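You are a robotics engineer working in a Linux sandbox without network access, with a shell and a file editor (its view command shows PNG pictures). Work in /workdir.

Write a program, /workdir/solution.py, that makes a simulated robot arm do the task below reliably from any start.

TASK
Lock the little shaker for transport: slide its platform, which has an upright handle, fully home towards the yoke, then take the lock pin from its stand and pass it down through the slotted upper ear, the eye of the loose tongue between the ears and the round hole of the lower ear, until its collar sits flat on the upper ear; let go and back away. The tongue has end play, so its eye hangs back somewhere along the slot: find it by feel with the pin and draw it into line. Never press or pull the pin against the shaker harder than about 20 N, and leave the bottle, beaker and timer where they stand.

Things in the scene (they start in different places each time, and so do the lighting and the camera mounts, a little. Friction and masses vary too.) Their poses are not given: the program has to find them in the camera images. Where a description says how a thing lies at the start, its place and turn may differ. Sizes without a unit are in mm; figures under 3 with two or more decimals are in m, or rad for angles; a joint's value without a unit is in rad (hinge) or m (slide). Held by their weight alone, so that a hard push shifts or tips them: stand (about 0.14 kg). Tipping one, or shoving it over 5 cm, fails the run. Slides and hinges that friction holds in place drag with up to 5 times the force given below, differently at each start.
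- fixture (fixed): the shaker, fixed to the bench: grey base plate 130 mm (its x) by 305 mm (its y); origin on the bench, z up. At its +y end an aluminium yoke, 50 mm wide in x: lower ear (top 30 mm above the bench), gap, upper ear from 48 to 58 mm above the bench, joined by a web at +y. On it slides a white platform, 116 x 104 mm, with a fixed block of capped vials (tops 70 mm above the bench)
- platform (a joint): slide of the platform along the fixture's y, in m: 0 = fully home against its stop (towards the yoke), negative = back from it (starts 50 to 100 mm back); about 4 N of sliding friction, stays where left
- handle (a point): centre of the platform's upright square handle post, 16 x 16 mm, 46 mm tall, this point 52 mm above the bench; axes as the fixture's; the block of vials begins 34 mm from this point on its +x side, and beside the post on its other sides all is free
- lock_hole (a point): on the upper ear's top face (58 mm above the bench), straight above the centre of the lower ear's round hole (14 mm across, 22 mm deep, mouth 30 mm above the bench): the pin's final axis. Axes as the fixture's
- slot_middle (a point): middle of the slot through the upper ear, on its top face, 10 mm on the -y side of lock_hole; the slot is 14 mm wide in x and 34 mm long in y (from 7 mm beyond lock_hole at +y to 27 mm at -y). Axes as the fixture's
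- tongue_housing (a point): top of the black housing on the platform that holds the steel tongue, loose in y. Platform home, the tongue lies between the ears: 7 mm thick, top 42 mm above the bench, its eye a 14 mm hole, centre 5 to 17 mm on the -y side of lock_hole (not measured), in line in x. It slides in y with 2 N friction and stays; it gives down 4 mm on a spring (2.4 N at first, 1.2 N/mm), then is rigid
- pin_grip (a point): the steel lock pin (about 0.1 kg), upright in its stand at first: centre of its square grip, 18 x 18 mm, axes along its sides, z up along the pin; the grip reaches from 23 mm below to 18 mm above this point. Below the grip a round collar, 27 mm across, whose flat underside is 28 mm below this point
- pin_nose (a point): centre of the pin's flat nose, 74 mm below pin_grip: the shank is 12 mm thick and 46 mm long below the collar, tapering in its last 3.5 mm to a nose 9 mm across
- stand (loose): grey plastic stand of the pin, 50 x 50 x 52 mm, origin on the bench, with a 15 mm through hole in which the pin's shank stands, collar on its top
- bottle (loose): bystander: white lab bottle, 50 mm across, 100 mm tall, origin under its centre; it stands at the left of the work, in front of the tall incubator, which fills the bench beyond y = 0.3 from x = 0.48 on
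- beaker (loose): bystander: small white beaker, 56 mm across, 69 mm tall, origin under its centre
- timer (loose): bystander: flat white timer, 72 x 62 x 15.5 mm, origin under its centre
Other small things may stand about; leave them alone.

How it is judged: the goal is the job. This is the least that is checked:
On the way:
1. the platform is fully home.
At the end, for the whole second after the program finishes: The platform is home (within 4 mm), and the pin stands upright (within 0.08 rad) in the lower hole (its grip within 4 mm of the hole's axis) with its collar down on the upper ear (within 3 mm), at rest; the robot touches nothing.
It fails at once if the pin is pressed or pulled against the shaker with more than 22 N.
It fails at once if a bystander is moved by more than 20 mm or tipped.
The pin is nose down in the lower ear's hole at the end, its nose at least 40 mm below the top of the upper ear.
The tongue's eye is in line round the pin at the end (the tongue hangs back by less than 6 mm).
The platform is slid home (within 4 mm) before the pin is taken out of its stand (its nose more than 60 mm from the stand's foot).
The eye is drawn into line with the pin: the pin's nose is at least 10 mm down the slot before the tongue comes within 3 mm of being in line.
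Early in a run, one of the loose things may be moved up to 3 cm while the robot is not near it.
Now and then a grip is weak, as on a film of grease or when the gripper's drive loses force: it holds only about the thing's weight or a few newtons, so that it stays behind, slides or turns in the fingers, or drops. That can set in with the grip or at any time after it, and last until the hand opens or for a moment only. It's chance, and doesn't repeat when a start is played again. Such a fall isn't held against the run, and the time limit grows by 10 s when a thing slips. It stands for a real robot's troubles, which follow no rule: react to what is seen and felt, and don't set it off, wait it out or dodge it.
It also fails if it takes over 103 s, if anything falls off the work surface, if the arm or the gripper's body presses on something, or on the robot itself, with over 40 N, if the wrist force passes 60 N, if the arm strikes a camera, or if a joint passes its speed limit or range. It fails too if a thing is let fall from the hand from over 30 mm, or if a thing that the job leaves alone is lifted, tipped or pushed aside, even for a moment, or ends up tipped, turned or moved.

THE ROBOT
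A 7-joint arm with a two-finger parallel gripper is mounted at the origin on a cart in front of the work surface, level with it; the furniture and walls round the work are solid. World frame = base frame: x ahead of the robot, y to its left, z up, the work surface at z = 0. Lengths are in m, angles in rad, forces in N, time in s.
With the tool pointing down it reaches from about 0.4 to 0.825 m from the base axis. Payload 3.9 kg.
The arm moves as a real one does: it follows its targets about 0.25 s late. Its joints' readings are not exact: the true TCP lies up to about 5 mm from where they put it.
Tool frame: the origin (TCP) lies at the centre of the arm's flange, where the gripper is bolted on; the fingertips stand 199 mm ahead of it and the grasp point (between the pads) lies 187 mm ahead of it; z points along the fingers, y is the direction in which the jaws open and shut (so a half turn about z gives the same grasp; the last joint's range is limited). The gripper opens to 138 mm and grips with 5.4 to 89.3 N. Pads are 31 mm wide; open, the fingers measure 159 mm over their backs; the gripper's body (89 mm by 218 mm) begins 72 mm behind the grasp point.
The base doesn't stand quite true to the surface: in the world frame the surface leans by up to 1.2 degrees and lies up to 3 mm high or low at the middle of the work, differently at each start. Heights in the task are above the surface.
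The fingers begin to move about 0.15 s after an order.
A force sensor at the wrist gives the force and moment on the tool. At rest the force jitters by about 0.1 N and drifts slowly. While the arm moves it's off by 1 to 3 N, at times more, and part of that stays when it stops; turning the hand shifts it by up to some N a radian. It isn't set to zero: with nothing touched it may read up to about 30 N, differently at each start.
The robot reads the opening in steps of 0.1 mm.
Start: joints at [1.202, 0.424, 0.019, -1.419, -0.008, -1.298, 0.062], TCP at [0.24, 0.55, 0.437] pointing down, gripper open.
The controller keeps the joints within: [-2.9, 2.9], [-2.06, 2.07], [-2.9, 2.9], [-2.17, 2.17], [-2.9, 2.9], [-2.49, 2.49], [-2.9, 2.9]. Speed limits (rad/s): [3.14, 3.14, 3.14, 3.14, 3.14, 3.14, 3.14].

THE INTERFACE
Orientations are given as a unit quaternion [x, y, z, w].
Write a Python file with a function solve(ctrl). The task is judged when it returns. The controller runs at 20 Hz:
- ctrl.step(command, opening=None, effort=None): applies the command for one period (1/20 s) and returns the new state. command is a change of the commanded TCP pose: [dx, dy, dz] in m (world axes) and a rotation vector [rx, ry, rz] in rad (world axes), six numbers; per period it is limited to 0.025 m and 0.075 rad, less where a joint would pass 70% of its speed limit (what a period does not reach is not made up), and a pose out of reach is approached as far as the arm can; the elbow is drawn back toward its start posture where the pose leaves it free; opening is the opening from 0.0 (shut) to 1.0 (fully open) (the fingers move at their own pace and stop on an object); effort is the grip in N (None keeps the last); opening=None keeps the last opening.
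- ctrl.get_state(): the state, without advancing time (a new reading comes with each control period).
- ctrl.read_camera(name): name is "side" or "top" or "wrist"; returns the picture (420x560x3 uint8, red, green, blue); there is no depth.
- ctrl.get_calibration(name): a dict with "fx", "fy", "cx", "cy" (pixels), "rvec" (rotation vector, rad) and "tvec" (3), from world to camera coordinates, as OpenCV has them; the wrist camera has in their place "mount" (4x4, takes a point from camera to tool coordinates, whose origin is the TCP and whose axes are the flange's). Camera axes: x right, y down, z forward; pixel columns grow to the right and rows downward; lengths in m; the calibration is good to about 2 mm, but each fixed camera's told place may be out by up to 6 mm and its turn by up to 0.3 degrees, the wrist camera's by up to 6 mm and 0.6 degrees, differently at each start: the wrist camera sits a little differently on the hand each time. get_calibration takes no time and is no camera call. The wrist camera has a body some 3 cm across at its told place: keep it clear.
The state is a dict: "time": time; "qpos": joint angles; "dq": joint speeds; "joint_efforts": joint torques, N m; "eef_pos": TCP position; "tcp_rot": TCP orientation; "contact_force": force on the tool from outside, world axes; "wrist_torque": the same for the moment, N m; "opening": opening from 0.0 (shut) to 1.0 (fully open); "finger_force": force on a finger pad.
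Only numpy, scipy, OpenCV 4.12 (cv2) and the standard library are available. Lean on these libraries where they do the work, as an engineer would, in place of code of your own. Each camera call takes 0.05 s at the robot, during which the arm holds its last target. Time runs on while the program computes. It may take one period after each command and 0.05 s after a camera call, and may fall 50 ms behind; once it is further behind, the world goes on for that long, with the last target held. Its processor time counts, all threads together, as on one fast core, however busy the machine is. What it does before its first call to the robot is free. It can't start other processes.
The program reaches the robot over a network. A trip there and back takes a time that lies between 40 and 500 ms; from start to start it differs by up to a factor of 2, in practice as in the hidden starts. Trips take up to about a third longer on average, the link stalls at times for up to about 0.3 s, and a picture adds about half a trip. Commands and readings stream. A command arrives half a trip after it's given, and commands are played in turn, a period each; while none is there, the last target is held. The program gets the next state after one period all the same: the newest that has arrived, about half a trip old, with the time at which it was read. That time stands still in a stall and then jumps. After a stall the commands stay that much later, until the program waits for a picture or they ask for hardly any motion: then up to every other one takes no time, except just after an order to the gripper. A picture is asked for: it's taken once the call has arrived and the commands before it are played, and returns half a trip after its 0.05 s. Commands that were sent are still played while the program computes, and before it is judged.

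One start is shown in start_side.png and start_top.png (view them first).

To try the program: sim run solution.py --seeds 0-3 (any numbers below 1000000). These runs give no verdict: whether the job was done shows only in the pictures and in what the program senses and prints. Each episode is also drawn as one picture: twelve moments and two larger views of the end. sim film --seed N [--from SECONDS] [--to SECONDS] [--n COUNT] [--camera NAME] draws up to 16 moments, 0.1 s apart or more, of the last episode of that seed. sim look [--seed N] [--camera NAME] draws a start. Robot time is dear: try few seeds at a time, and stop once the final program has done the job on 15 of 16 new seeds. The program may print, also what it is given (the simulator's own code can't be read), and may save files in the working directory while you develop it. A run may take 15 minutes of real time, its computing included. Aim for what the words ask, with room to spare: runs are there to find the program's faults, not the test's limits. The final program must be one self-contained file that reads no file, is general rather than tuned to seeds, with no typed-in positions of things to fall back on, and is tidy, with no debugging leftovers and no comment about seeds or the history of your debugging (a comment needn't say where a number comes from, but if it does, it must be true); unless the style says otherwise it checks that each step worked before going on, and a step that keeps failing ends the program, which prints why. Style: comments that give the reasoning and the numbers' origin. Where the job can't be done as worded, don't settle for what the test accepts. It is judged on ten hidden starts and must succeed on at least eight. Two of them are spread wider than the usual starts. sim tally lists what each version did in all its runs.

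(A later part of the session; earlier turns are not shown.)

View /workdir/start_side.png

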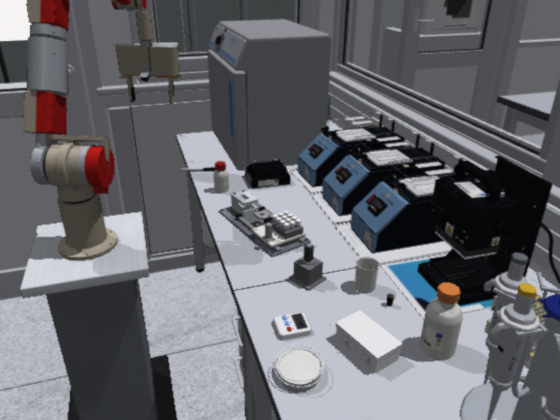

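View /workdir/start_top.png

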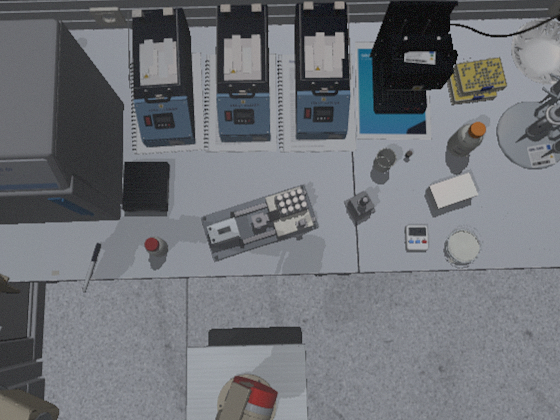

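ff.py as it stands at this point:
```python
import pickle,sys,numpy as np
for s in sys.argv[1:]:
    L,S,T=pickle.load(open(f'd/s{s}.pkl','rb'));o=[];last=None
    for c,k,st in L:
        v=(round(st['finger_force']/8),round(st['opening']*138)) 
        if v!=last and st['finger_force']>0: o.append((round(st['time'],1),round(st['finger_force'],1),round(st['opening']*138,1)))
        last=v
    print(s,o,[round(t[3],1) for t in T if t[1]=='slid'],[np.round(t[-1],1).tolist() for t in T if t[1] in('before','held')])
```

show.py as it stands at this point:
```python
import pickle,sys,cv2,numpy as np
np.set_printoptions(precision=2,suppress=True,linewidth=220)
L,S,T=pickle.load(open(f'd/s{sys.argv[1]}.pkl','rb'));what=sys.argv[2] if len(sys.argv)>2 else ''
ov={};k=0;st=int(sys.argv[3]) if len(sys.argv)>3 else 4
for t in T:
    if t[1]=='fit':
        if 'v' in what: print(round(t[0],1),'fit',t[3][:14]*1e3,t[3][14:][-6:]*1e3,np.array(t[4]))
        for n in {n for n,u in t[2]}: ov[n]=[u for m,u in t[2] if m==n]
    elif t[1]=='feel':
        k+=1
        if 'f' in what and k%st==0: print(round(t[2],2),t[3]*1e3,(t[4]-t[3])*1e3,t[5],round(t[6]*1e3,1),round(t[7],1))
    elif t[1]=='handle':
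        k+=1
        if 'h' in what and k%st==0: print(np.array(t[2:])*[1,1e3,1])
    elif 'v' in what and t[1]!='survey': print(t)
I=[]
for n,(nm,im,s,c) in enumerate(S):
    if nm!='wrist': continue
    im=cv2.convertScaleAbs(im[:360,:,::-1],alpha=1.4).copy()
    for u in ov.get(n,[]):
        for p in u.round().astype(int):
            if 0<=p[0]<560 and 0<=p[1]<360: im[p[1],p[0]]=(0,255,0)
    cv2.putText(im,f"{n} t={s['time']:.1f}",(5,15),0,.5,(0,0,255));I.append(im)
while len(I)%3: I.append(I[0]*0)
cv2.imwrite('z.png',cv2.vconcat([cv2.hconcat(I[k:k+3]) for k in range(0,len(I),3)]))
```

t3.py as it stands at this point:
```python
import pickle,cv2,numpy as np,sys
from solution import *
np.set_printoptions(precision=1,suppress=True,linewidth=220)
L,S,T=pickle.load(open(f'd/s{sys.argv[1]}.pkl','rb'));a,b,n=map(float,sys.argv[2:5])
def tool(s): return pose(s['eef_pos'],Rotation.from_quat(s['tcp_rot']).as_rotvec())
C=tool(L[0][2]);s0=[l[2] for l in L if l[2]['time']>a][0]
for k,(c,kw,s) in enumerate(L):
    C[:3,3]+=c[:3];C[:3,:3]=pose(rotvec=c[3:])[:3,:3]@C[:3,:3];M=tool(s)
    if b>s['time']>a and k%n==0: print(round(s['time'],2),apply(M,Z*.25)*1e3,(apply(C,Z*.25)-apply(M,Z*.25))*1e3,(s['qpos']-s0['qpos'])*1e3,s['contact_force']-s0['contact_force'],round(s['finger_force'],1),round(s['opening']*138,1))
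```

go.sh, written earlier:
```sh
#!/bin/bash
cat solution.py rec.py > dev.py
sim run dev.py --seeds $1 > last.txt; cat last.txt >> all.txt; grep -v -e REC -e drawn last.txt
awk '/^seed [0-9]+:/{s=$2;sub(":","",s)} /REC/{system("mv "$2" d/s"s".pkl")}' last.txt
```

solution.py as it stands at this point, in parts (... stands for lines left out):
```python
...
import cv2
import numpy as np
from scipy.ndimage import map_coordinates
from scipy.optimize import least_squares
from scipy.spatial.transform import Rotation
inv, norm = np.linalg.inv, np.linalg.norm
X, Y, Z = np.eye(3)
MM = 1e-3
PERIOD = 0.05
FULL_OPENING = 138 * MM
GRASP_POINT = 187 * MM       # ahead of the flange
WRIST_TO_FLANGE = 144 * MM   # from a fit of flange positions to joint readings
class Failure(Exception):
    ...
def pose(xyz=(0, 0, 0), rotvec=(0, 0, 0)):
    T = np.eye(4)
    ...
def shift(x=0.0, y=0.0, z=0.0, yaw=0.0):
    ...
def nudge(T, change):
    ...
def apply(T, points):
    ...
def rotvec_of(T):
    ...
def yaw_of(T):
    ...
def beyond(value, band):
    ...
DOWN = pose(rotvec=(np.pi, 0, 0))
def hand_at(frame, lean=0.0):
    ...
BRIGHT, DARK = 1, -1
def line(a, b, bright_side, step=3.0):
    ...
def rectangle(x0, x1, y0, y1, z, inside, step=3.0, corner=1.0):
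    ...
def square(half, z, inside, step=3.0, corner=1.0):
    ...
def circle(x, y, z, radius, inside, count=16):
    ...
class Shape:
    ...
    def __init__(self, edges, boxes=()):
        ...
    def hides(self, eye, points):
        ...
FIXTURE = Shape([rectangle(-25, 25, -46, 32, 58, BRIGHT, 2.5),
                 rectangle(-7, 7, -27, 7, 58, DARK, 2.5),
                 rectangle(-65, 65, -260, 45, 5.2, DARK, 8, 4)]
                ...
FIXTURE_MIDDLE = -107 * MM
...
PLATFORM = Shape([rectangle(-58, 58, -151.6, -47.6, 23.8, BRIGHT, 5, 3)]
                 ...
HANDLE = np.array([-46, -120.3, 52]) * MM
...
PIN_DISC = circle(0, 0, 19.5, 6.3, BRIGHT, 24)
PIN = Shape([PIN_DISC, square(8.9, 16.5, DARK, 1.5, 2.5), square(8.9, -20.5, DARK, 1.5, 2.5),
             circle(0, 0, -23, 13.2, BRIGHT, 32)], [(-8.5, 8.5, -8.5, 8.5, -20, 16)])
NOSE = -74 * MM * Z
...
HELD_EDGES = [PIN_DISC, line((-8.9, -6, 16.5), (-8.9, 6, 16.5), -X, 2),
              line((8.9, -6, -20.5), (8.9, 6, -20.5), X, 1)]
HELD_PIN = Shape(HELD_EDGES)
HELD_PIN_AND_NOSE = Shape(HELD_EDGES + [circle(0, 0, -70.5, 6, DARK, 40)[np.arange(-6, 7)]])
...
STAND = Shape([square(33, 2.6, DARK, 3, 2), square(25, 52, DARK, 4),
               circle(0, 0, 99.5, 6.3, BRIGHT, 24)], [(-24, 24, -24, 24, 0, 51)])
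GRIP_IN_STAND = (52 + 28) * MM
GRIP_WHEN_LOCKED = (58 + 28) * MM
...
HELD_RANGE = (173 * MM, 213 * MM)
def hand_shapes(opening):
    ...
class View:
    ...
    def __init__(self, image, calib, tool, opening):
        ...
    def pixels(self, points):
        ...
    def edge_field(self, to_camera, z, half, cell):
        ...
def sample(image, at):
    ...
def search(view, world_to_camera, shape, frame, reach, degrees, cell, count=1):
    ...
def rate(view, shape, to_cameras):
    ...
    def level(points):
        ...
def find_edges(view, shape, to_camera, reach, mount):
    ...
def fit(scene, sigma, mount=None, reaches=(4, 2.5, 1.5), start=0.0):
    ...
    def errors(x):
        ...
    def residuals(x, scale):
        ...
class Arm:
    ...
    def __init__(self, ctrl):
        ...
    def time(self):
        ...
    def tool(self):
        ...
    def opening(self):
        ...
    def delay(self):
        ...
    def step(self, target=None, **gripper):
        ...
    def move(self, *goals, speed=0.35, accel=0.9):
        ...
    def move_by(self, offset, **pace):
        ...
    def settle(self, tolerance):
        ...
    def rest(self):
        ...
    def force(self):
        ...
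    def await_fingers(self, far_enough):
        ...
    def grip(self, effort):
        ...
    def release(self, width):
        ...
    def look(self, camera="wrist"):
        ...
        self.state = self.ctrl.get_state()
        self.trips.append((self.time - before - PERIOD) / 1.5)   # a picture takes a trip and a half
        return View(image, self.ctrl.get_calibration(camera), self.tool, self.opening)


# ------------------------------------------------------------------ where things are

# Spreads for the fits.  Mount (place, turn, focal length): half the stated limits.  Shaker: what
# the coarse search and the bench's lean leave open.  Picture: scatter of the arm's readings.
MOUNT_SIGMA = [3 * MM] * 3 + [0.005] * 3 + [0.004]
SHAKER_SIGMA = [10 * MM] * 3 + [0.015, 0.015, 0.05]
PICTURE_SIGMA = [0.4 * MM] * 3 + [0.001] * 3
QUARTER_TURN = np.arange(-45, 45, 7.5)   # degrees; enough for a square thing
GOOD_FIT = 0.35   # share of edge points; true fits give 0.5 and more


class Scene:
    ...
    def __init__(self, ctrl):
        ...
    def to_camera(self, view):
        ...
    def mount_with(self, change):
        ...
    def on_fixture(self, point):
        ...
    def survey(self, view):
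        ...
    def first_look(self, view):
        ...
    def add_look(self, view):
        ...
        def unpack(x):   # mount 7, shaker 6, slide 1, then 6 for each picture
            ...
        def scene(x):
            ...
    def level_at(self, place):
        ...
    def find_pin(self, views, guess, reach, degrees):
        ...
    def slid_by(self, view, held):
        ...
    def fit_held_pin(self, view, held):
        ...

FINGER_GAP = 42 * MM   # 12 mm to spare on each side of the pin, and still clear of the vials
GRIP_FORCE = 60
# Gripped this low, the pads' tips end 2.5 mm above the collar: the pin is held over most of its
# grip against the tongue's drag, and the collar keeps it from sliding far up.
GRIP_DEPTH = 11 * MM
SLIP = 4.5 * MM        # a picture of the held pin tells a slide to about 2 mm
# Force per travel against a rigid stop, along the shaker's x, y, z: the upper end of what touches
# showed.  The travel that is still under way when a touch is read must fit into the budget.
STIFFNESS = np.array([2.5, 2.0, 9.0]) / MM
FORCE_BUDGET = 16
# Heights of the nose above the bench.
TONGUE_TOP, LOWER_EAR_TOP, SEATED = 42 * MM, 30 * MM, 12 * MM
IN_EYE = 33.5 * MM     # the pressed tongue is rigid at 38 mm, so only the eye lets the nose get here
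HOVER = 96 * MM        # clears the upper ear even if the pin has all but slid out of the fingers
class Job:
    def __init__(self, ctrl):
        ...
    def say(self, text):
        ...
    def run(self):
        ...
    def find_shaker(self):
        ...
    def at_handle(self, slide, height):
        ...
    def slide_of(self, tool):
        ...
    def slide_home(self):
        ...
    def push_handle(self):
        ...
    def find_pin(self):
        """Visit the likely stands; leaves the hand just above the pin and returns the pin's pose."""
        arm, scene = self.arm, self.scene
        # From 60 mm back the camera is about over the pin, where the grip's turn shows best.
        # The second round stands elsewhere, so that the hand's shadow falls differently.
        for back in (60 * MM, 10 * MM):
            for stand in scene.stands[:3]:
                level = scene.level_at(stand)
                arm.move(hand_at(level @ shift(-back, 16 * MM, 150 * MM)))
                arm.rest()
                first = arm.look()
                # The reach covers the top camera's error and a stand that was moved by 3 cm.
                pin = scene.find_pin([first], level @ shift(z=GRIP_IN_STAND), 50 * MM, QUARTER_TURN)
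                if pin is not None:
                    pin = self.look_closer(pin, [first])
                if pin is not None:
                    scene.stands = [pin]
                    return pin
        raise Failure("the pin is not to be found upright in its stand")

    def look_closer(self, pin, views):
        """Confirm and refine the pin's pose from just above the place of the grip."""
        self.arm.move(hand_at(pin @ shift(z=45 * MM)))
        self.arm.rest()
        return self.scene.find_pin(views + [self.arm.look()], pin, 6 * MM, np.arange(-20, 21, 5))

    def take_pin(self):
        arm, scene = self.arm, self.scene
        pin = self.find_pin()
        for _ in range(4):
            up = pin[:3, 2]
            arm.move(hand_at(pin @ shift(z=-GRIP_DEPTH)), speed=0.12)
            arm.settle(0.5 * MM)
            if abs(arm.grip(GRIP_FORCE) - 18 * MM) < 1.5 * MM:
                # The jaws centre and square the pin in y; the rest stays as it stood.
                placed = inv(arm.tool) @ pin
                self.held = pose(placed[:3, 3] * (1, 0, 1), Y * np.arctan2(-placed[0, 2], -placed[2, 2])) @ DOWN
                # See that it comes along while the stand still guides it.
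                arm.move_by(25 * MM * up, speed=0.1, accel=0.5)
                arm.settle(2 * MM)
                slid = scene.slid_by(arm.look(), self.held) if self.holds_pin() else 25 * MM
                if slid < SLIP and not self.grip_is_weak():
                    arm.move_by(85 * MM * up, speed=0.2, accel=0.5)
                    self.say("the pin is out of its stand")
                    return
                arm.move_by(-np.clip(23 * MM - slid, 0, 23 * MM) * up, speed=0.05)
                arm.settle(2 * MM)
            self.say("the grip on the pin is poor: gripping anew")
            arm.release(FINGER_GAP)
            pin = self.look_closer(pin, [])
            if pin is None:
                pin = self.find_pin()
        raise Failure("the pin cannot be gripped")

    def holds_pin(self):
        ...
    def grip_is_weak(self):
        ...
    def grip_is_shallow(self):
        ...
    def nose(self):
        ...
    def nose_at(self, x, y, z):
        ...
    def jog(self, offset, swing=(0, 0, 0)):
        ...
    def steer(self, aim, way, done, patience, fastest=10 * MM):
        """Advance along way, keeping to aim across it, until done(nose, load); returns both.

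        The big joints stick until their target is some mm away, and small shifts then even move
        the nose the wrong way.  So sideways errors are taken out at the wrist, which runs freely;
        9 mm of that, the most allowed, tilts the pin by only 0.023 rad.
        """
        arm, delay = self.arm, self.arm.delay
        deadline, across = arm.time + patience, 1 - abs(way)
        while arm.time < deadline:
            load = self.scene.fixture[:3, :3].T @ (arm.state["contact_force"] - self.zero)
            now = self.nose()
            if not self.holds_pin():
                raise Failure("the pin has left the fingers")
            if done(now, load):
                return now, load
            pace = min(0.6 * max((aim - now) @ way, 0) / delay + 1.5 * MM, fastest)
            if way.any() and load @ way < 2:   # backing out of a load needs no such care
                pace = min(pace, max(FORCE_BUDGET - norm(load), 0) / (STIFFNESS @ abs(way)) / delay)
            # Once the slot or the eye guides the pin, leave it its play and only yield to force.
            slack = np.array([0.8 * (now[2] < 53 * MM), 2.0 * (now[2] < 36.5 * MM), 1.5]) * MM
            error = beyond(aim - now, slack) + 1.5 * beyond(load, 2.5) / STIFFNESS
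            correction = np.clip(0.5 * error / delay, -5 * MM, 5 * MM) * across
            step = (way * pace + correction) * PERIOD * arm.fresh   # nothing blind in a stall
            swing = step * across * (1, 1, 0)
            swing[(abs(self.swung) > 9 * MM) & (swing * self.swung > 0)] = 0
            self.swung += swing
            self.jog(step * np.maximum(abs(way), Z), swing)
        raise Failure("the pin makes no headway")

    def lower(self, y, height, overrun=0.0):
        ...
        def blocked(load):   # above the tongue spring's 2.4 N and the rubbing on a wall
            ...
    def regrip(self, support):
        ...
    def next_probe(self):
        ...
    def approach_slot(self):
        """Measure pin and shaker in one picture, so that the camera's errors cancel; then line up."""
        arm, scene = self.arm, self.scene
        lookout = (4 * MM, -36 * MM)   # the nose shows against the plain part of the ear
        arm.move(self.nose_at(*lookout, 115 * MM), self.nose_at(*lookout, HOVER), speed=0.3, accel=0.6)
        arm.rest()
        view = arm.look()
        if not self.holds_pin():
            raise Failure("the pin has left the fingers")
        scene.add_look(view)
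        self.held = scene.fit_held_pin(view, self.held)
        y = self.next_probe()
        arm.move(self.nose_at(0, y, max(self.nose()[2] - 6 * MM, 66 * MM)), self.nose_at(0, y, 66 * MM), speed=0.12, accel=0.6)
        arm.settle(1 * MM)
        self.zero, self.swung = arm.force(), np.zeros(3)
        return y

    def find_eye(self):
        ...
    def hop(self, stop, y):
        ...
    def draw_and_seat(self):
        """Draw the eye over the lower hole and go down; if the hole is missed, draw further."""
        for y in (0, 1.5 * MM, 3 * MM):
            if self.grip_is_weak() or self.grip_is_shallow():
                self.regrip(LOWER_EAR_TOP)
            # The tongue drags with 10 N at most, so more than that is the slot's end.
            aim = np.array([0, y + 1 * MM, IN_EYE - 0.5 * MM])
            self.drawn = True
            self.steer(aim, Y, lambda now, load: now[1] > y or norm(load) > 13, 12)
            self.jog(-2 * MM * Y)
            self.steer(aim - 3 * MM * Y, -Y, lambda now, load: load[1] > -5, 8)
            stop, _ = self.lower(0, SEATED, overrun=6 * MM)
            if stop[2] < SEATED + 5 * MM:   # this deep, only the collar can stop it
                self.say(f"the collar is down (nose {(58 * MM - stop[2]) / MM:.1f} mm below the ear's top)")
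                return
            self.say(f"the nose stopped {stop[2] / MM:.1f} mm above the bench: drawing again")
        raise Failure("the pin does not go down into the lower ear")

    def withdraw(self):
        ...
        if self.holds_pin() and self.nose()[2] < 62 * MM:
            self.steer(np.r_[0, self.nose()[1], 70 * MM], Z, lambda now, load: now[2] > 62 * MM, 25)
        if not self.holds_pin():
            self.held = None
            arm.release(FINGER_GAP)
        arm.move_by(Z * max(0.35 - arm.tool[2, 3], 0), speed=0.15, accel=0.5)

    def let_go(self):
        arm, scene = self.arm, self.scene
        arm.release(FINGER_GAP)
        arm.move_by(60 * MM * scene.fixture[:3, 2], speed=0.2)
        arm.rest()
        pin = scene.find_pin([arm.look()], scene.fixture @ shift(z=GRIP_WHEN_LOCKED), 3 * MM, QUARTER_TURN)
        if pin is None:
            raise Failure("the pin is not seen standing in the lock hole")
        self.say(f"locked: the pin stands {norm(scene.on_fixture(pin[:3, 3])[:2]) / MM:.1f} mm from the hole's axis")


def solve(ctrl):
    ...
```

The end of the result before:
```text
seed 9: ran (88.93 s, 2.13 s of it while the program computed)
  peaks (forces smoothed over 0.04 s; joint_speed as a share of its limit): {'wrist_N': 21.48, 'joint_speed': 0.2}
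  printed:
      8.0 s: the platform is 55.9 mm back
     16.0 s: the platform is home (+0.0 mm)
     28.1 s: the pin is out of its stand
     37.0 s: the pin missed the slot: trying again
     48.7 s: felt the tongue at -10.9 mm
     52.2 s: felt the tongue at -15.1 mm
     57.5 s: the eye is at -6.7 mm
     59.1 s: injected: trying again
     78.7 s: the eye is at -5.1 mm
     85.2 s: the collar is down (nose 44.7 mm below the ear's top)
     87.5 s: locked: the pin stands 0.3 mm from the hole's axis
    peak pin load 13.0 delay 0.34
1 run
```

```bash
cd /workdir; python3 - <<'E'
s=open('solution.py').read()
def rep(a,b):
    global s
    assert a in s,a
    s=s.replace(a,b)
rep('''# Spreads for the fits.  Mount (place, turn, focal length): half the stated limits.  Shaker: what
# the coarse search and the bench's lean leave open.  Picture: scatter of the arm's readings.
''','''# Spreads for the fits.  Mount: half the stated limits of place and turn, and 0.4 % of the focal
# length.  Shaker: what the coarse search and the bench's lean leave open.  Picture: the scatter
# of the arm's readings from one pose to the next.
''')
rep("# Force per travel against a rigid stop, along the shaker's x, y, z: the upper end of what touches\n# showed.  The travel that is still under way when a touch is read must fit into the budget.",
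    "# Force per travel against a rigid stop along the shaker's x, y, z, rounded up from the 1.5 N/mm\n# sideways and 7 N/mm downward that touches showed.  The travel still under way when a touch is\n# read must fit into the budget, which leaves 4 N to spare of the 20 N allowed.")
rep("So sideways errors are taken out at the wrist, which runs freely;\n        9 mm","So sideways errors are taken out at the wrist, which sticks far\n        less; 9 mm")
rep("        # From 60 mm back the camera is about over the pin, where the grip's turn shows best.\n","        # From 60 mm back and 16 mm aside the camera is about over the pin, where its turn shows best.\n")
rep('''        arm.move(self.nose_at(0, y, max(self.nose()[2] - 6 * MM, 66 * MM)), self.nose_at(0, y, 66 * MM), speed=0.12, accel=0.6)
''','''        # Over the slot first, then down to 8 mm above it: a pin that slips now slips into it.
        high = max(self.nose()[2] - 6 * MM, 66 * MM)
        arm.move(self.nose_at(0, y, high), self.nose_at(0, y, 66 * MM), speed=0.12, accel=0.6)
''')
rep('''        pin = scene.find_pin([arm.look()], scene.fixture @ shift(z=GRIP_WHEN_LOCKED), 3 * MM, QUARTER_TURN)
        if pin is None:
            raise Failure("the pin is not seen standing in the lock hole")
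        self.say(f"locked: the pin stands {norm(scene.on_fixture(pin[:3, 3])[:2]) / MM:.1f} mm from the hole's axis")
''','''        view = arm.look()
        scene.add_look(view)
        pin = scene.find_pin([view], scene.fixture @ shift(z=GRIP_WHEN_LOCKED), 3 * MM, QUARTER_TURN)
        if pin is None:
            raise Failure("the pin is not seen standing in the lock hole")
        if scene.slide < -3 * MM:
            raise Failure("the platform has not stayed home")
        off_axis = norm(scene.on_fixture(pin[:3, 3])[:2])
        self.say(f"locked: pin {off_axis / MM:.1f} mm off the hole's axis, platform at {scene.slide / MM:+.1f} mm")
''')
rep('''    def let_go(self):
''','''    def let_go(self):
        """Open, back away until the fingers are above the pin, and see that all is in place."""
''')
rep('''            self.jog(-2 * MM * Y)
''','''            self.jog(-2 * MM * Y)   # then ease off until the pull is gone
''')
rep('''    def take_pin(self):
''','''    def take_pin(self):
        """Grip the pin and lift it until its nose is well above the vials and the beaker."""
''')
open('solution.py','w').write(s)
E
md5sum solution.py; ./go.sh 101-108
```

```text
974ac669978c80e079de4aa1a75cfb7f  solution.py
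seed 101: ran (63.07 s, 1.53 s of it while the program computed)
  peaks (forces smoothed over 0.04 s; joint_speed as a share of its limit): {'wrist_N': 21.8, 'joint_speed': 0.22}
  printed:
      7.9 s: the platform is 58.0 mm back
     16.3 s: the platform is home (+0.0 mm)
     25.9 s: the pin is out of its stand
     37.8 s: felt the tongue at -10.9 mm
     42.7 s: felt the tongue at -15.0 mm
     49.0 s: the eye is at -7.0 mm
     59.0 s: the collar is down (nose 48.3 mm below the ear's top)
     61.5 s: locked: pin 0.7 mm off the hole's axis, platform at +0.1 mm
    peak pin load 16.4 delay 0.34
seed 102: ran (55.51 s, 1.55 s of it while the program computed)
  peaks (forces smoothed over 0.04 s; joint_speed as a share of its limit): {'wrist_N': 22.51, 'joint_speed': 0.28}
  printed:
      9.1 s: the platform is 62.6 mm back
     18.3 s: the platform is home (+0.2 mm)
     28.4 s: the pin is out of its stand
     42.8 s: the eye is at -11.0 mm
     51.3 s: the collar is down (nose 46.8 mm below the ear's top)
     53.9 s: locked: pin 1.0 mm off the hole's axis, platform at +0.2 mm
    peak pin load 9.1 delay 0.40
seed 103: ran (53.95 s, 1.58 s of it while the program computed)
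  peaks (forces smoothed over 0.04 s; joint_speed as a share of its limit): {'wrist_N': 25.13, 'joint_speed': 0.22}
  printed:
      8.8 s: the platform is 89.3 mm back
     17.9 s: the platform is home (+0.1 mm)
     28.0 s: the pin is out of its stand
     41.6 s: the eye is at -11.2 mm
     50.0 s: the collar is down (nose 47.2 mm below the ear's top)
     52.3 s: locked: pin 0.9 mm off the hole's axis, platform at +0.2 mm
    peak pin load 8.8 delay 0.35
seed 104: ran (63.2 s, 1.59 s of it while the program computed)
  peaks (forces smoothed over 0.04 s; joint_speed as a share of its limit): {'wrist_N': 22.01, 'joint_speed': 0.24}
  printed:
      8.6 s: the platform is 51.4 mm back
     18.0 s: the platform is home (-0.0 mm)
     27.9 s: the grip on the pin is poor: gripping anew
     35.2 s: the pin is out of its stand
     49.9 s: the eye is at -11.0 mm
     58.9 s: the collar is down (nose 46.0 mm below the ear's top)
     61.5 s: locked: pin 0.2 mm off the hole's axis, platform at -0.0 mm
    peak pin load 8.8 delay 0.41
seed 105: ran (59.21 s, 1.5 s of it while the program computed)
  peaks (forces smoothed over 0.04 s; joint_speed as a share of its limit): {'wrist_N': 23.62, 'joint_speed': 0.24}
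  printed:
      8.7 s: the platform is 82.3 mm back
     18.0 s: the platform is home (-0.0 mm)
     28.2 s: the pin is out of its stand
     42.0 s: felt the tongue at -10.9 mm
     46.4 s: the eye is at -17.4 mm
     55.0 s: the collar is down (nose 46.6 mm below the ear's top)
     57.6 s: locked: pin 0.7 mm off the hole's axis, platform at +0.2 mm
    peak pin load 8.3 delay 0.38
seed 106: ran (59.62 s, 1.48 s of it while the program computed)
  peaks (forces smoothed over 0.04 s; joint_speed as a share of its limit): {'wrist_N': 22.88, 'joint_speed': 0.27}
  printed:
      9.0 s: the platform is 95.8 mm back
     17.7 s: the platform is home (-0.1 mm)
     29.1 s: the pin is out of its stand
     42.7 s: felt the tongue at -10.9 mm
     47.9 s: the eye is at -15.8 mm
     55.4 s: the collar is down (nose 46.2 mm below the ear's top)
     58.0 s: locked: pin 1.0 mm off the hole's axis, platform at +0.1 mm
    peak pin load 7.3 delay 0.34
seed 107: ran (63.26 s, 1.72 s of it while the program computed)
  peaks (forces smoothed over 0.04 s; joint_speed as a share of its limit): {'wrist_N': 13.95, 'joint_speed': 0.24}
  printed:
      8.8 s: the platform is 63.8 mm back
     17.2 s: the platform is home (+0.1 mm)
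     27.4 s: the pin is out of its stand
     41.4 s: felt the tongue at -10.9 mm
     45.7 s: felt the tongue at -15.8 mm
     51.5 s: the eye is at -6.9 mm
     59.2 s: the collar is down (nose 46.4 mm below the ear's top)
     61.6 s: locked: pin 1.3 mm off the hole's axis, platform at +0.2 mm
    peak pin load 7.1 delay 0.37
seed 108: ran (63.74 s, 1.65 s of it while the program computed)
  peaks (forces smoothed over 0.04 s; joint_speed as a share of its limit): {'wrist_N': 25.86, 'joint_speed': 0.27}
  printed:
      9.1 s: the platform is 81.4 mm back
     18.5 s: the platform is home (+0.1 mm)
     28.6 s: the pin is out of its stand
     41.3 s: felt the tongue at -10.9 mm
     45.4 s: felt the tongue at -15.2 mm
     51.5 s: the eye is at -7.5 mm
     59.2 s: the collar is down (nose 46.5 mm below the ear's top)
     62.2 s: locked: pin 0.8 mm off the hole's axis, platform at +0.1 mm
    peak pin load 9.3 delay 0.38
8 run
```

```bash
cd /workdir; python3 ff.py 101 102 103 104 105 106 107 108 | sed 's/np.float64//g'; python3 show.py 101 f 4 | tail -n 62; python3 t3.py 101 57.8 60.5 2|cut -c1-220; ls pics/*101*
```

```text
101 [(9.9, 60.0, 15.8), (10.9, 60.0, 15.8), (23.3, 1.4, 27.1), (23.4, 113.1, 17.7), (23.4, 173.9, 17.6), (59.3, 30.5, 25.1), (59.4, 29.6, 35.2), (59.4, 30.9, 39.6), (59.5, 29.8, 41.1), (59.5, 29.0, 41.7), (60.1, 14.1, 41.9)] [(-0.5), (0.6), (0.1), (0.1), (0.1)] [[-0.3, 0.0, 251.0], [0.4, -0.4, 249.4]]
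102 [(11.1, 60.0, 15.8), (12.0, 60.0, 15.8), (15.5, 1.0, 16.2), (25.8, 1.2, 19.0), (25.8, 60.0, 17.7), (44.4, 60.0, 17.7), (44.5, 60.0, 17.7), (44.5, 60.0, 17.7), (44.6, 60.0, 17.7), (44.8, 60.0, 17.7), (47.8, 60.0, 17.7), (47.9, 60.0, 17.7), (48.0, 60.0, 17.7), (51.6, 6.4, 18.1)] [(0.2), (0.1), (0.1)] [[-0.1, 0.0, 249.8], [-0.2, -0.1, 249.4]]
103 [(10.6, 60.0, 15.8), (11.1, 60.0, 15.8), (11.2, 60.0, 15.8), (11.5, 60.2, 15.8), (25.5, 61.0, 17.7), (25.6, 60.0, 17.7), (42.4, 60.0, 17.7), (42.4, 60.0, 17.7), (42.8, 60.0, 17.7), (42.9, 60.0, 17.7), (43.4, 60.0, 17.7), (48.1, 60.0, 17.7), (48.3, 60.0, 17.7), (48.4, 60.0, 17.7), (48.4, 60.0, 17.7), (48.6, 60.0, 17.7), (50.3, 0.0, 22.1)] [(0.1), (0.9), (0.9)] [[-0.1, 0.0, 249.9], [-0.3, -0.1, 249.6]]
104 [(10.5, 60.0, 15.8), (11.5, 60.0, 15.8), (25.1, 60.0, 17.7), (25.8, 27.5, 17.9), (25.9, 18.5, 18.0), (32.6, 60.0, 17.7), (52.0, 60.0, 17.7), (53.7, 60.0, 17.7)] [(0.7), (0.8), (0.3), (-0.2)] [[-0.0, 0.0, 250.2], [-0.1, -0.1, 250.2]]
105 [(10.5, 60.0, 15.8), (11.5, 60.0, 15.8), (25.7, 60.0, 17.7), (47.5, 60.0, 17.7), (47.6, 60.0, 17.7), (47.7, 60.0, 17.7), (47.8, 60.0, 17.7), (48.6, 60.0, 17.7), (50.5, 60.0, 17.7)] [(-0.5), (0.5), (0.5), (0.5)] [[0.4, 0.0, 250.0], [0.2, -0.2, 249.5]]
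106 [(10.8, 60.1, 15.9), (10.8, 60.0, 15.8), (11.7, 60.1, 15.8), (15.6, 60.0, 15.8), (26.6, 60.0, 17.7), (55.6, 4.1, 18.1)] [(0.7), (0.1), (0.1), (0.1)] [[0.4, 0.0, 249.3], [0.2, -0.0, 249.9]]
107 [(10.7, 62.1, 15.8), (10.7, 60.0, 15.8), (11.6, 60.0, 15.8), (24.9, 59.9, 17.7)] [(2.0), (0.0), (0.0), (0.0), (0.0)] [[1.2, 0.0, 250.5], [2.1, -0.3, 251.0]]
108 [(11.0, 60.0, 15.8), (11.1, 60.0, 15.8), (11.3, 60.0, 15.8), (11.7, 60.0, 15.8), (11.9, 60.0, 15.8), (26.0, 60.0, 17.7), (53.0, 60.0, 17.7), (54.8, 60.0, 17.7), (55.0, 60.0, 17.7), (56.4, 60.0, 17.7), (56.9, 60.0, 17.7), (57.0, 60.0, 17.7)] [(0.0), (0.5), (0.5), (0.5), (0.5)] [[-0.0, 0.0, 250.0], [-0.1, -0.1, 249.5]]
46.26 [ 0.74 -6.4  43.05] [ 0.58  0.17 -2.88] [-4.23 -0.27  0.73] 17.6 175.2
46.46 [ 0.86 -6.21 42.89] [ 0.02 -0.14 -3.43] [-6.13 -0.47  1.15] 17.6 175.1
46.64 [ 0.89 -6.16 42.85] [-0.71 -0.36 -3.99] [-6.7  -0.46  1.34] 17.6 175.1
46.84 [ 0.89 -6.16 42.84] [-1.49 -0.54 -4.57] [-6.81 -0.59  1.37] 17.6 175.1
47.06 [ 0.9  -6.14 42.84] [-2.28 -0.73 -5.16] [-6.76 -0.59  1.29] 17.6 175.1
47.26 [ 0.9  -6.14 42.84] [-3.05 -0.9  -5.75] [-6.64 -0.52  1.16] 17.6 175.1
47.46 [ 0.86 -5.92 42.42] [-3.75 -1.31 -5.92] [-6.34  0.3   1.36] 17.6 175.1
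47.66 [ 0.84 -5.9  42.  ] [-4.37 -1.58 -6.13] [-5.81  0.45  1.01] 17.6 175.1
47.86 [ 0.81 -5.92 41.58] [-4.9  -1.8  -6.36] [-5.53  0.69  1.11] 17.6 175.2
48.06 [ 0.78 -5.94 41.14] [-5.38 -2.02 -6.6 ] [-5.05  0.86  1.08] 17.6 175.2
48.25 [ 0.6  -6.18 38.87] [-5.52 -2.01 -5.06] [-2.46  0.04  0.42] 17.6 175.2
48.43 [-0.07 -6.43 36.15] [-4.85 -1.89 -3.31] [ 0.13 -0.05  0.64] 17.6 175.2
48.65 [-1.36 -6.75 33.88] [-3.45 -1.57 -1.83] [-0.28 -0.06  0.35] 17.6 175.2
49.08 [-1.95 -7.03 32.54] [-2.58 -0.29 -0.69] [3.61 0.95 0.96] 17.6 175.1
49.27 [-2.03 -7.12 32.48] [-1.86  1.8  -0.63] [5.07 1.4  1.3 ] 17.6 174.8
49.47 [-2.06 -7.05 32.39] [-0.96  3.72 -0.55] [5.64 0.25 1.23] 17.6 174.8
49.66 [-2.08 -6.83 32.26] [ 0.01  5.51 -0.42] [ 5.77 -0.6   1.1 ] 17.6 174.8
49.87 [-2.07 -6.76 32.17] [ 0.96  7.44 -0.34] [ 6.02 -0.54  0.97] 17.6 174.9
50.06 [-2.07 -6.25 31.99] [ 1.94  8.93 -0.16] [ 6.24 -1.51  0.61] 17.6 174.9
50.27 [-2.01 -5.55 31.69] [ 2.81 10.23  0.13] [ 5.1  -2.47  0.73] 17.6 175.0
50.47 [-1.96 -3.76 31.38] [ 3.52 10.44  0.45] [ 4.09 -2.28  1.17] 17.6 175.1
50.67 [-1.88 -0.71 30.87] [3.99 9.07 1.05] [ 3.32 -1.95  0.95] 17.6 175.2
50.87 [-1.79  1.42 30.56] [4.21 5.11 1.01] [ 2.65 -3.1   1.15] 17.6 175.3
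51.08 [-1.04  1.75 30.83] [ 3.71  4.64 -0.06] [ 0.18 -3.18  0.15] 17.6 175.2
51.27 [-0.99  1.8  30.99] [ 3.72  4.44 -1.06] [ 0.41 -4.52 -0.19] 17.6 175.2
51.48 [-0.55  1.9  30.54] [ 3.3   3.66 -1.28] [-0.77 -6.23  1.45] 17.6 175.4
51.67 [-0.29  1.91 29.96] [ 3.04  2.78 -1.3 ] [-0.96 -6.64  1.37] 17.6 175.5
51.87 [-0.23  1.88 29.38] [ 2.98  1.9  -1.32] [-1.36 -6.6   1.77] 17.6 175.5
52.07 [-0.11  1.81 28.8 ] [ 2.86  1.21 -1.36] [-1.77 -5.32  1.66] 17.6 175.4
52.27 [-0.02  1.76 28.25] [ 2.77  0.61 -1.46] [-2.13 -5.62  1.5 ] 17.6 175.4
52.48 [ 0.07  1.72 27.7 ] [ 2.68 -0.02 -1.56] [-2.22 -5.63  1.52] 17.6 175.4
52.67 [ 0.16  1.68 27.16] [ 2.59 -0.65 -1.65] [-2.58 -5.41  1.2 ] 17.6 175.4
52.86 [ 0.23  1.63 26.66] [ 2.49 -1.25 -1.79] [-2.59 -5.37  1.33] 17.6 175.4
53.06 [ 0.34  1.54 26.13] [ 2.3  -1.76 -1.9 ] [-3.1  -4.58  1.52] 17.6 175.4
53.27 [ 0.43  1.45 25.58] [ 2.07 -2.12 -2.  ] [-3.39 -4.    1.25] 17.6 175.3
53.48 [ 0.48  1.39 25.05] [ 1.85 -2.4  -2.15] [-3.67 -3.82  1.33] 17.6 175.3
53.67 [ 0.5   1.36 24.55] [ 1.59 -2.65 -2.33] [-3.97 -3.83  1.27] 17.6 175.3
53.73 [ 0.51  1.34 24.39] [ 1.38 -2.83 -2.68] [-4.12 -3.74  1.33] 17.6 175.3
54.07 [ 0.51  1.3  23.61] [ 1.2  -2.87 -2.23] [-4.4  -3.28  1.72] 17.6 175.3
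54.27 [ 0.49  1.29 23.25] [ 0.86 -3.05 -2.53] [-4.69 -3.59  1.55] 17.6 175.3
54.48 [ 0.49  1.28 22.82] [ 0.47 -3.27 -2.74] [-4.83 -3.38  1.66] 17.6 175.3
54.67 [ 0.48  1.28 22.34] [ 0.08 -3.49 -2.89] [-4.61 -3.54  1.7 ] 17.6 175.3
54.86 [ 0.47  1.26 21.91] [-0.26 -3.68 -3.12] [-4.37 -3.38  1.52] 17.6 175.3
55.08 [ 0.43  1.25 20.94] [-0.5  -3.83 -2.83] [-3.47 -2.89  1.43] 17.6 175.3
55.27 [ 0.4   1.2  19.21] [-0.63 -3.86 -1.85] [-2.64 -2.91  0.92] 17.6 175.3
55.47 [ 0.35  1.13 18.02] [-0.59 -3.81 -1.47] [-2.38 -2.41  0.79] 17.6 175.3
55.67 [ 0.3   1.07 17.06] [-0.54 -3.77 -1.33] [-1.83 -1.91  0.6 ] 17.6 175.2
55.87 [ 0.49  0.58 16.33] [-0.73 -3.28 -1.53] [-0.77 -0.33  0.15] 17.6 175.2
56.08 [ 0.21 -0.45 15.49] [-0.45 -2.24 -1.67] [-0.82  0.69  0.26] 17.6 175.2
56.27 [-0.16 -0.72 14.58] [-0.08 -1.98 -1.71] [-0.55  1.01  0.22] 17.6 175.1
56.48 [-0.25 -0.76 13.61] [ 0.01 -1.94 -1.72] [-0.02  1.21  0.25] 17.6 175.1
56.67 [-0.3  -0.78 12.65] [ 0.07 -1.91 -1.5 ] [-0.1   1.12  0.28] 17.6 175.1
56.88 [-0.3  -0.78 11.73] [ 0.07 -1.91 -1.  ] [-0.26  1.37  0.44] 17.6 175.1
57.08 [-0.3  -0.78 11.09] [ 0.06 -1.91 -0.65] [-0.18  1.21  0.39] 17.6 175.1
57.27 [-0.28 -0.93 10.72] [ 0.04 -1.68 -0.59] [-0.82  3.95  0.85] 17.6 175.1
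57.47 [-0.27 -1.02 10.37] [ 0.03 -1.14 -0.54] [-1.09  5.49  1.13] 17.6 175.1
57.66 [-0.26 -1.03 10.12] [ 0.02 -0.43 -0.6 ] [-1.17  5.85  1.39] 17.6 175.1
57.87 [-0.23 -1.04  9.87] [-0.01  0.38 -0.66] [-1.72  6.41  1.49] 17.6 175.1
58.08 [-0.23 -1.08  9.8 ] [-0.01  1.34 -0.9 ] [-1.92  7.21  2.3 ] 17.6 175.2
58.27 [-0.24 -1.06  9.77] [-0.    2.28 -1.17] [-1.84  6.84  3.13] 17.6 175.3
58.47 [-0.21 -1.02  9.75] [-0.03  3.19 -1.46] [-2.32  6.82  4.34] 17.6 175.4
58.67 [-0.19 -1.    9.72] [-0.05  4.08 -1.73] [-2.66  5.97  5.61] 17.6 175.5
57.87 [530.3 120.7   8.1] [-1.1  4.8 -6.8] [-0.1  0.1  0.  -0.1  0.1  0.2 -0.2] [-0.2  0.1 -0.1] 175.1 17.6
57.98 [530.4 120.7   8. ] [-1.2  5.2 -7. ] [-0.2  0.1  0.1 -0.1  0.2  0.3 -0.7] [-0.3  0.5  0.3] 175.2 17.6
58.08 [530.4 120.7   8. ] [-1.2  5.7 -7.1] [-0.4  0.1  0.2 -0.1  0.3  0.3 -1.3] [-0.5  0.9  0.7] 175.2 17.6
58.16 [530.4 120.7   8. ] [-1.2  6.2 -7.2] [-0.7  0.2  0.1 -0.   1.1  0.3 -2. ] [-0.5  0.4  1. ] 175.2 17.6
58.27 [530.3 120.7   8. ] [-1.2  6.7 -7.4] [-1.2  0.1  0.1  0.   2.1  0.3 -3.3] [-0.4  0.5  1.5] 175.3 17.6
58.38 [530.4 120.7   7.9] [-1.3  7.2 -7.5] [-1.8  0.1  0.1  0.   3.2  0.4 -4.7] [-0.7  0.5  2.1] 175.3 17.6
58.47 [530.4 120.7   7.9] [-1.3  7.6 -7.6] [-2.3  0.1  0.1  0.   4.2  0.6 -5.9] [-0.9  0.5  2.7] 175.4 17.6
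58.57 [530.4 120.7   7.9] [-1.4  8.1 -7.8] [-2.8  0.   0.   0.1  5.3  0.7 -7.1] [-0.9  0.2  3.3] 175.4 17.6
58.67 [530.4 120.8   7.9] [-1.4  8.5 -7.9] [-3.5 -0.   0.3  0.1  6.   0.7 -8.2] [-1.2 -0.4  4. ] 175.5 17.6
58.76 [530.4 120.8   7.9] [-1.4  8.8 -8.1] [-4.2 -0.1  0.8  0.1  6.6  0.7 -9.1] [-1.1 -1.   4.8] 175.6 17.6
59.08 [530.4 120.9   7.9] [-1.5  8.7 -5. ] [ -6.2  -0.2   1.7   0.1   8.7   0.7 -12.2] [-1.6 -2.1  6.6] 175.8 17.6
59.18 [530.4 120.9   7.9] [-1.5  8.7 -5. ] [ -6.4  -0.2   1.8   0.2   8.9   0.7 -12.6] [-1.5 -2.1  6.6] 175.8 17.6
59.27 [530.4 120.9   7.9] [-1.5  8.7 -5. ] [ -6.5  -0.2   1.9   0.3   9.    0.5 -12.7] [-0.6 -2.   5.8] 175.7 17.6
59.39 [531.4 113.6   8.6] [-2.5 16.  -5.8] [-14.3  -0.9   0.7   0.4   0.9  -2.4 -14.8] [-2.5 -8.5 11.9] 29.6 35.2
59.49 [531.5 109.8   8.6] [-2.6 19.8 -5.8] [-18.8  -0.6  -4.5   0.6   6.9  -3.  -16.9] [-1.6 -7.9 13.9] 29.8 41.1
59.59 [531.6 109.5   8.7] [-2.6 20.1 -5.8] [-19.   -0.7  -4.7   0.4   6.7  -2.8 -16.9] [-1.5 -8.4 11.8] 28.7 41.9
59.69 [531.6 109.4   8.7] [-2.6 20.2 -5.8] [-19.1  -0.7  -4.7   0.5   6.7  -3.  -17. ] [-1.8 -8.3 12.9] 29.2 41.9
59.79 [531.6 109.4   8.7] [-2.7 20.2 -1.8] [-19.1  -0.7  -4.7   0.4   6.8  -2.9 -16.9] [-1.5 -8.3 12.1] 29.0 41.9
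59.88 [531.6 109.4   8.7] [-2.9 20.3  8.4] [-19.1  -0.7  -4.7   0.5   6.7  -2.9 -17. ] [-1.6 -8.5 12.5] 29.1 41.9
59.97 [531.5 109.4   8.7] [-3.1 20.3 21.9] [-19.2  -0.6  -4.7   0.6   6.7  -3.2 -16.8] [-0.6 -8.3 11.8] 29.0 41.9
60.08 [531.1 110.2   8.9] [-2.9 19.5 35.5] [-19.3  -1.7  -3.1  -0.1   6.9  -3.4 -14.6] [ 2.  -7.7  2.6] 14.1 41.9
60.17 [527.4 113.7  11.9] [ 0.6 16.1 44.2] [-16.4  -7.2   1.1   0.9   7.6 -16.  -13.1] [ 1.8 -6.5 -2.7] 0.0 41.9
60.29 [525.5 117.   27.2] [ 2.3 12.9 35.2] [-11.5 -27.8   2.1  15.2   7.6 -54.1 -10.4] [ 1.2 -6.7 -0.6] 0.0 41.9
60.38 [530.4 119.4  40.5] [-2.6 10.5 22.4] [-11.6 -44.7   3.4  28.5   7.6 -71.3  -8.4] [ 2.7 -6.1 -0. ] 0.0 41.9
60.48 [530.8 120.5  53.1] [-3.   9.3  9.7] [-10.6 -60.8   3.7  41.1   7.5 -97.7  -6.7] [ 1.4 -6.4 -0.5] 0.0 41.9
pics/film_26_101.png
```

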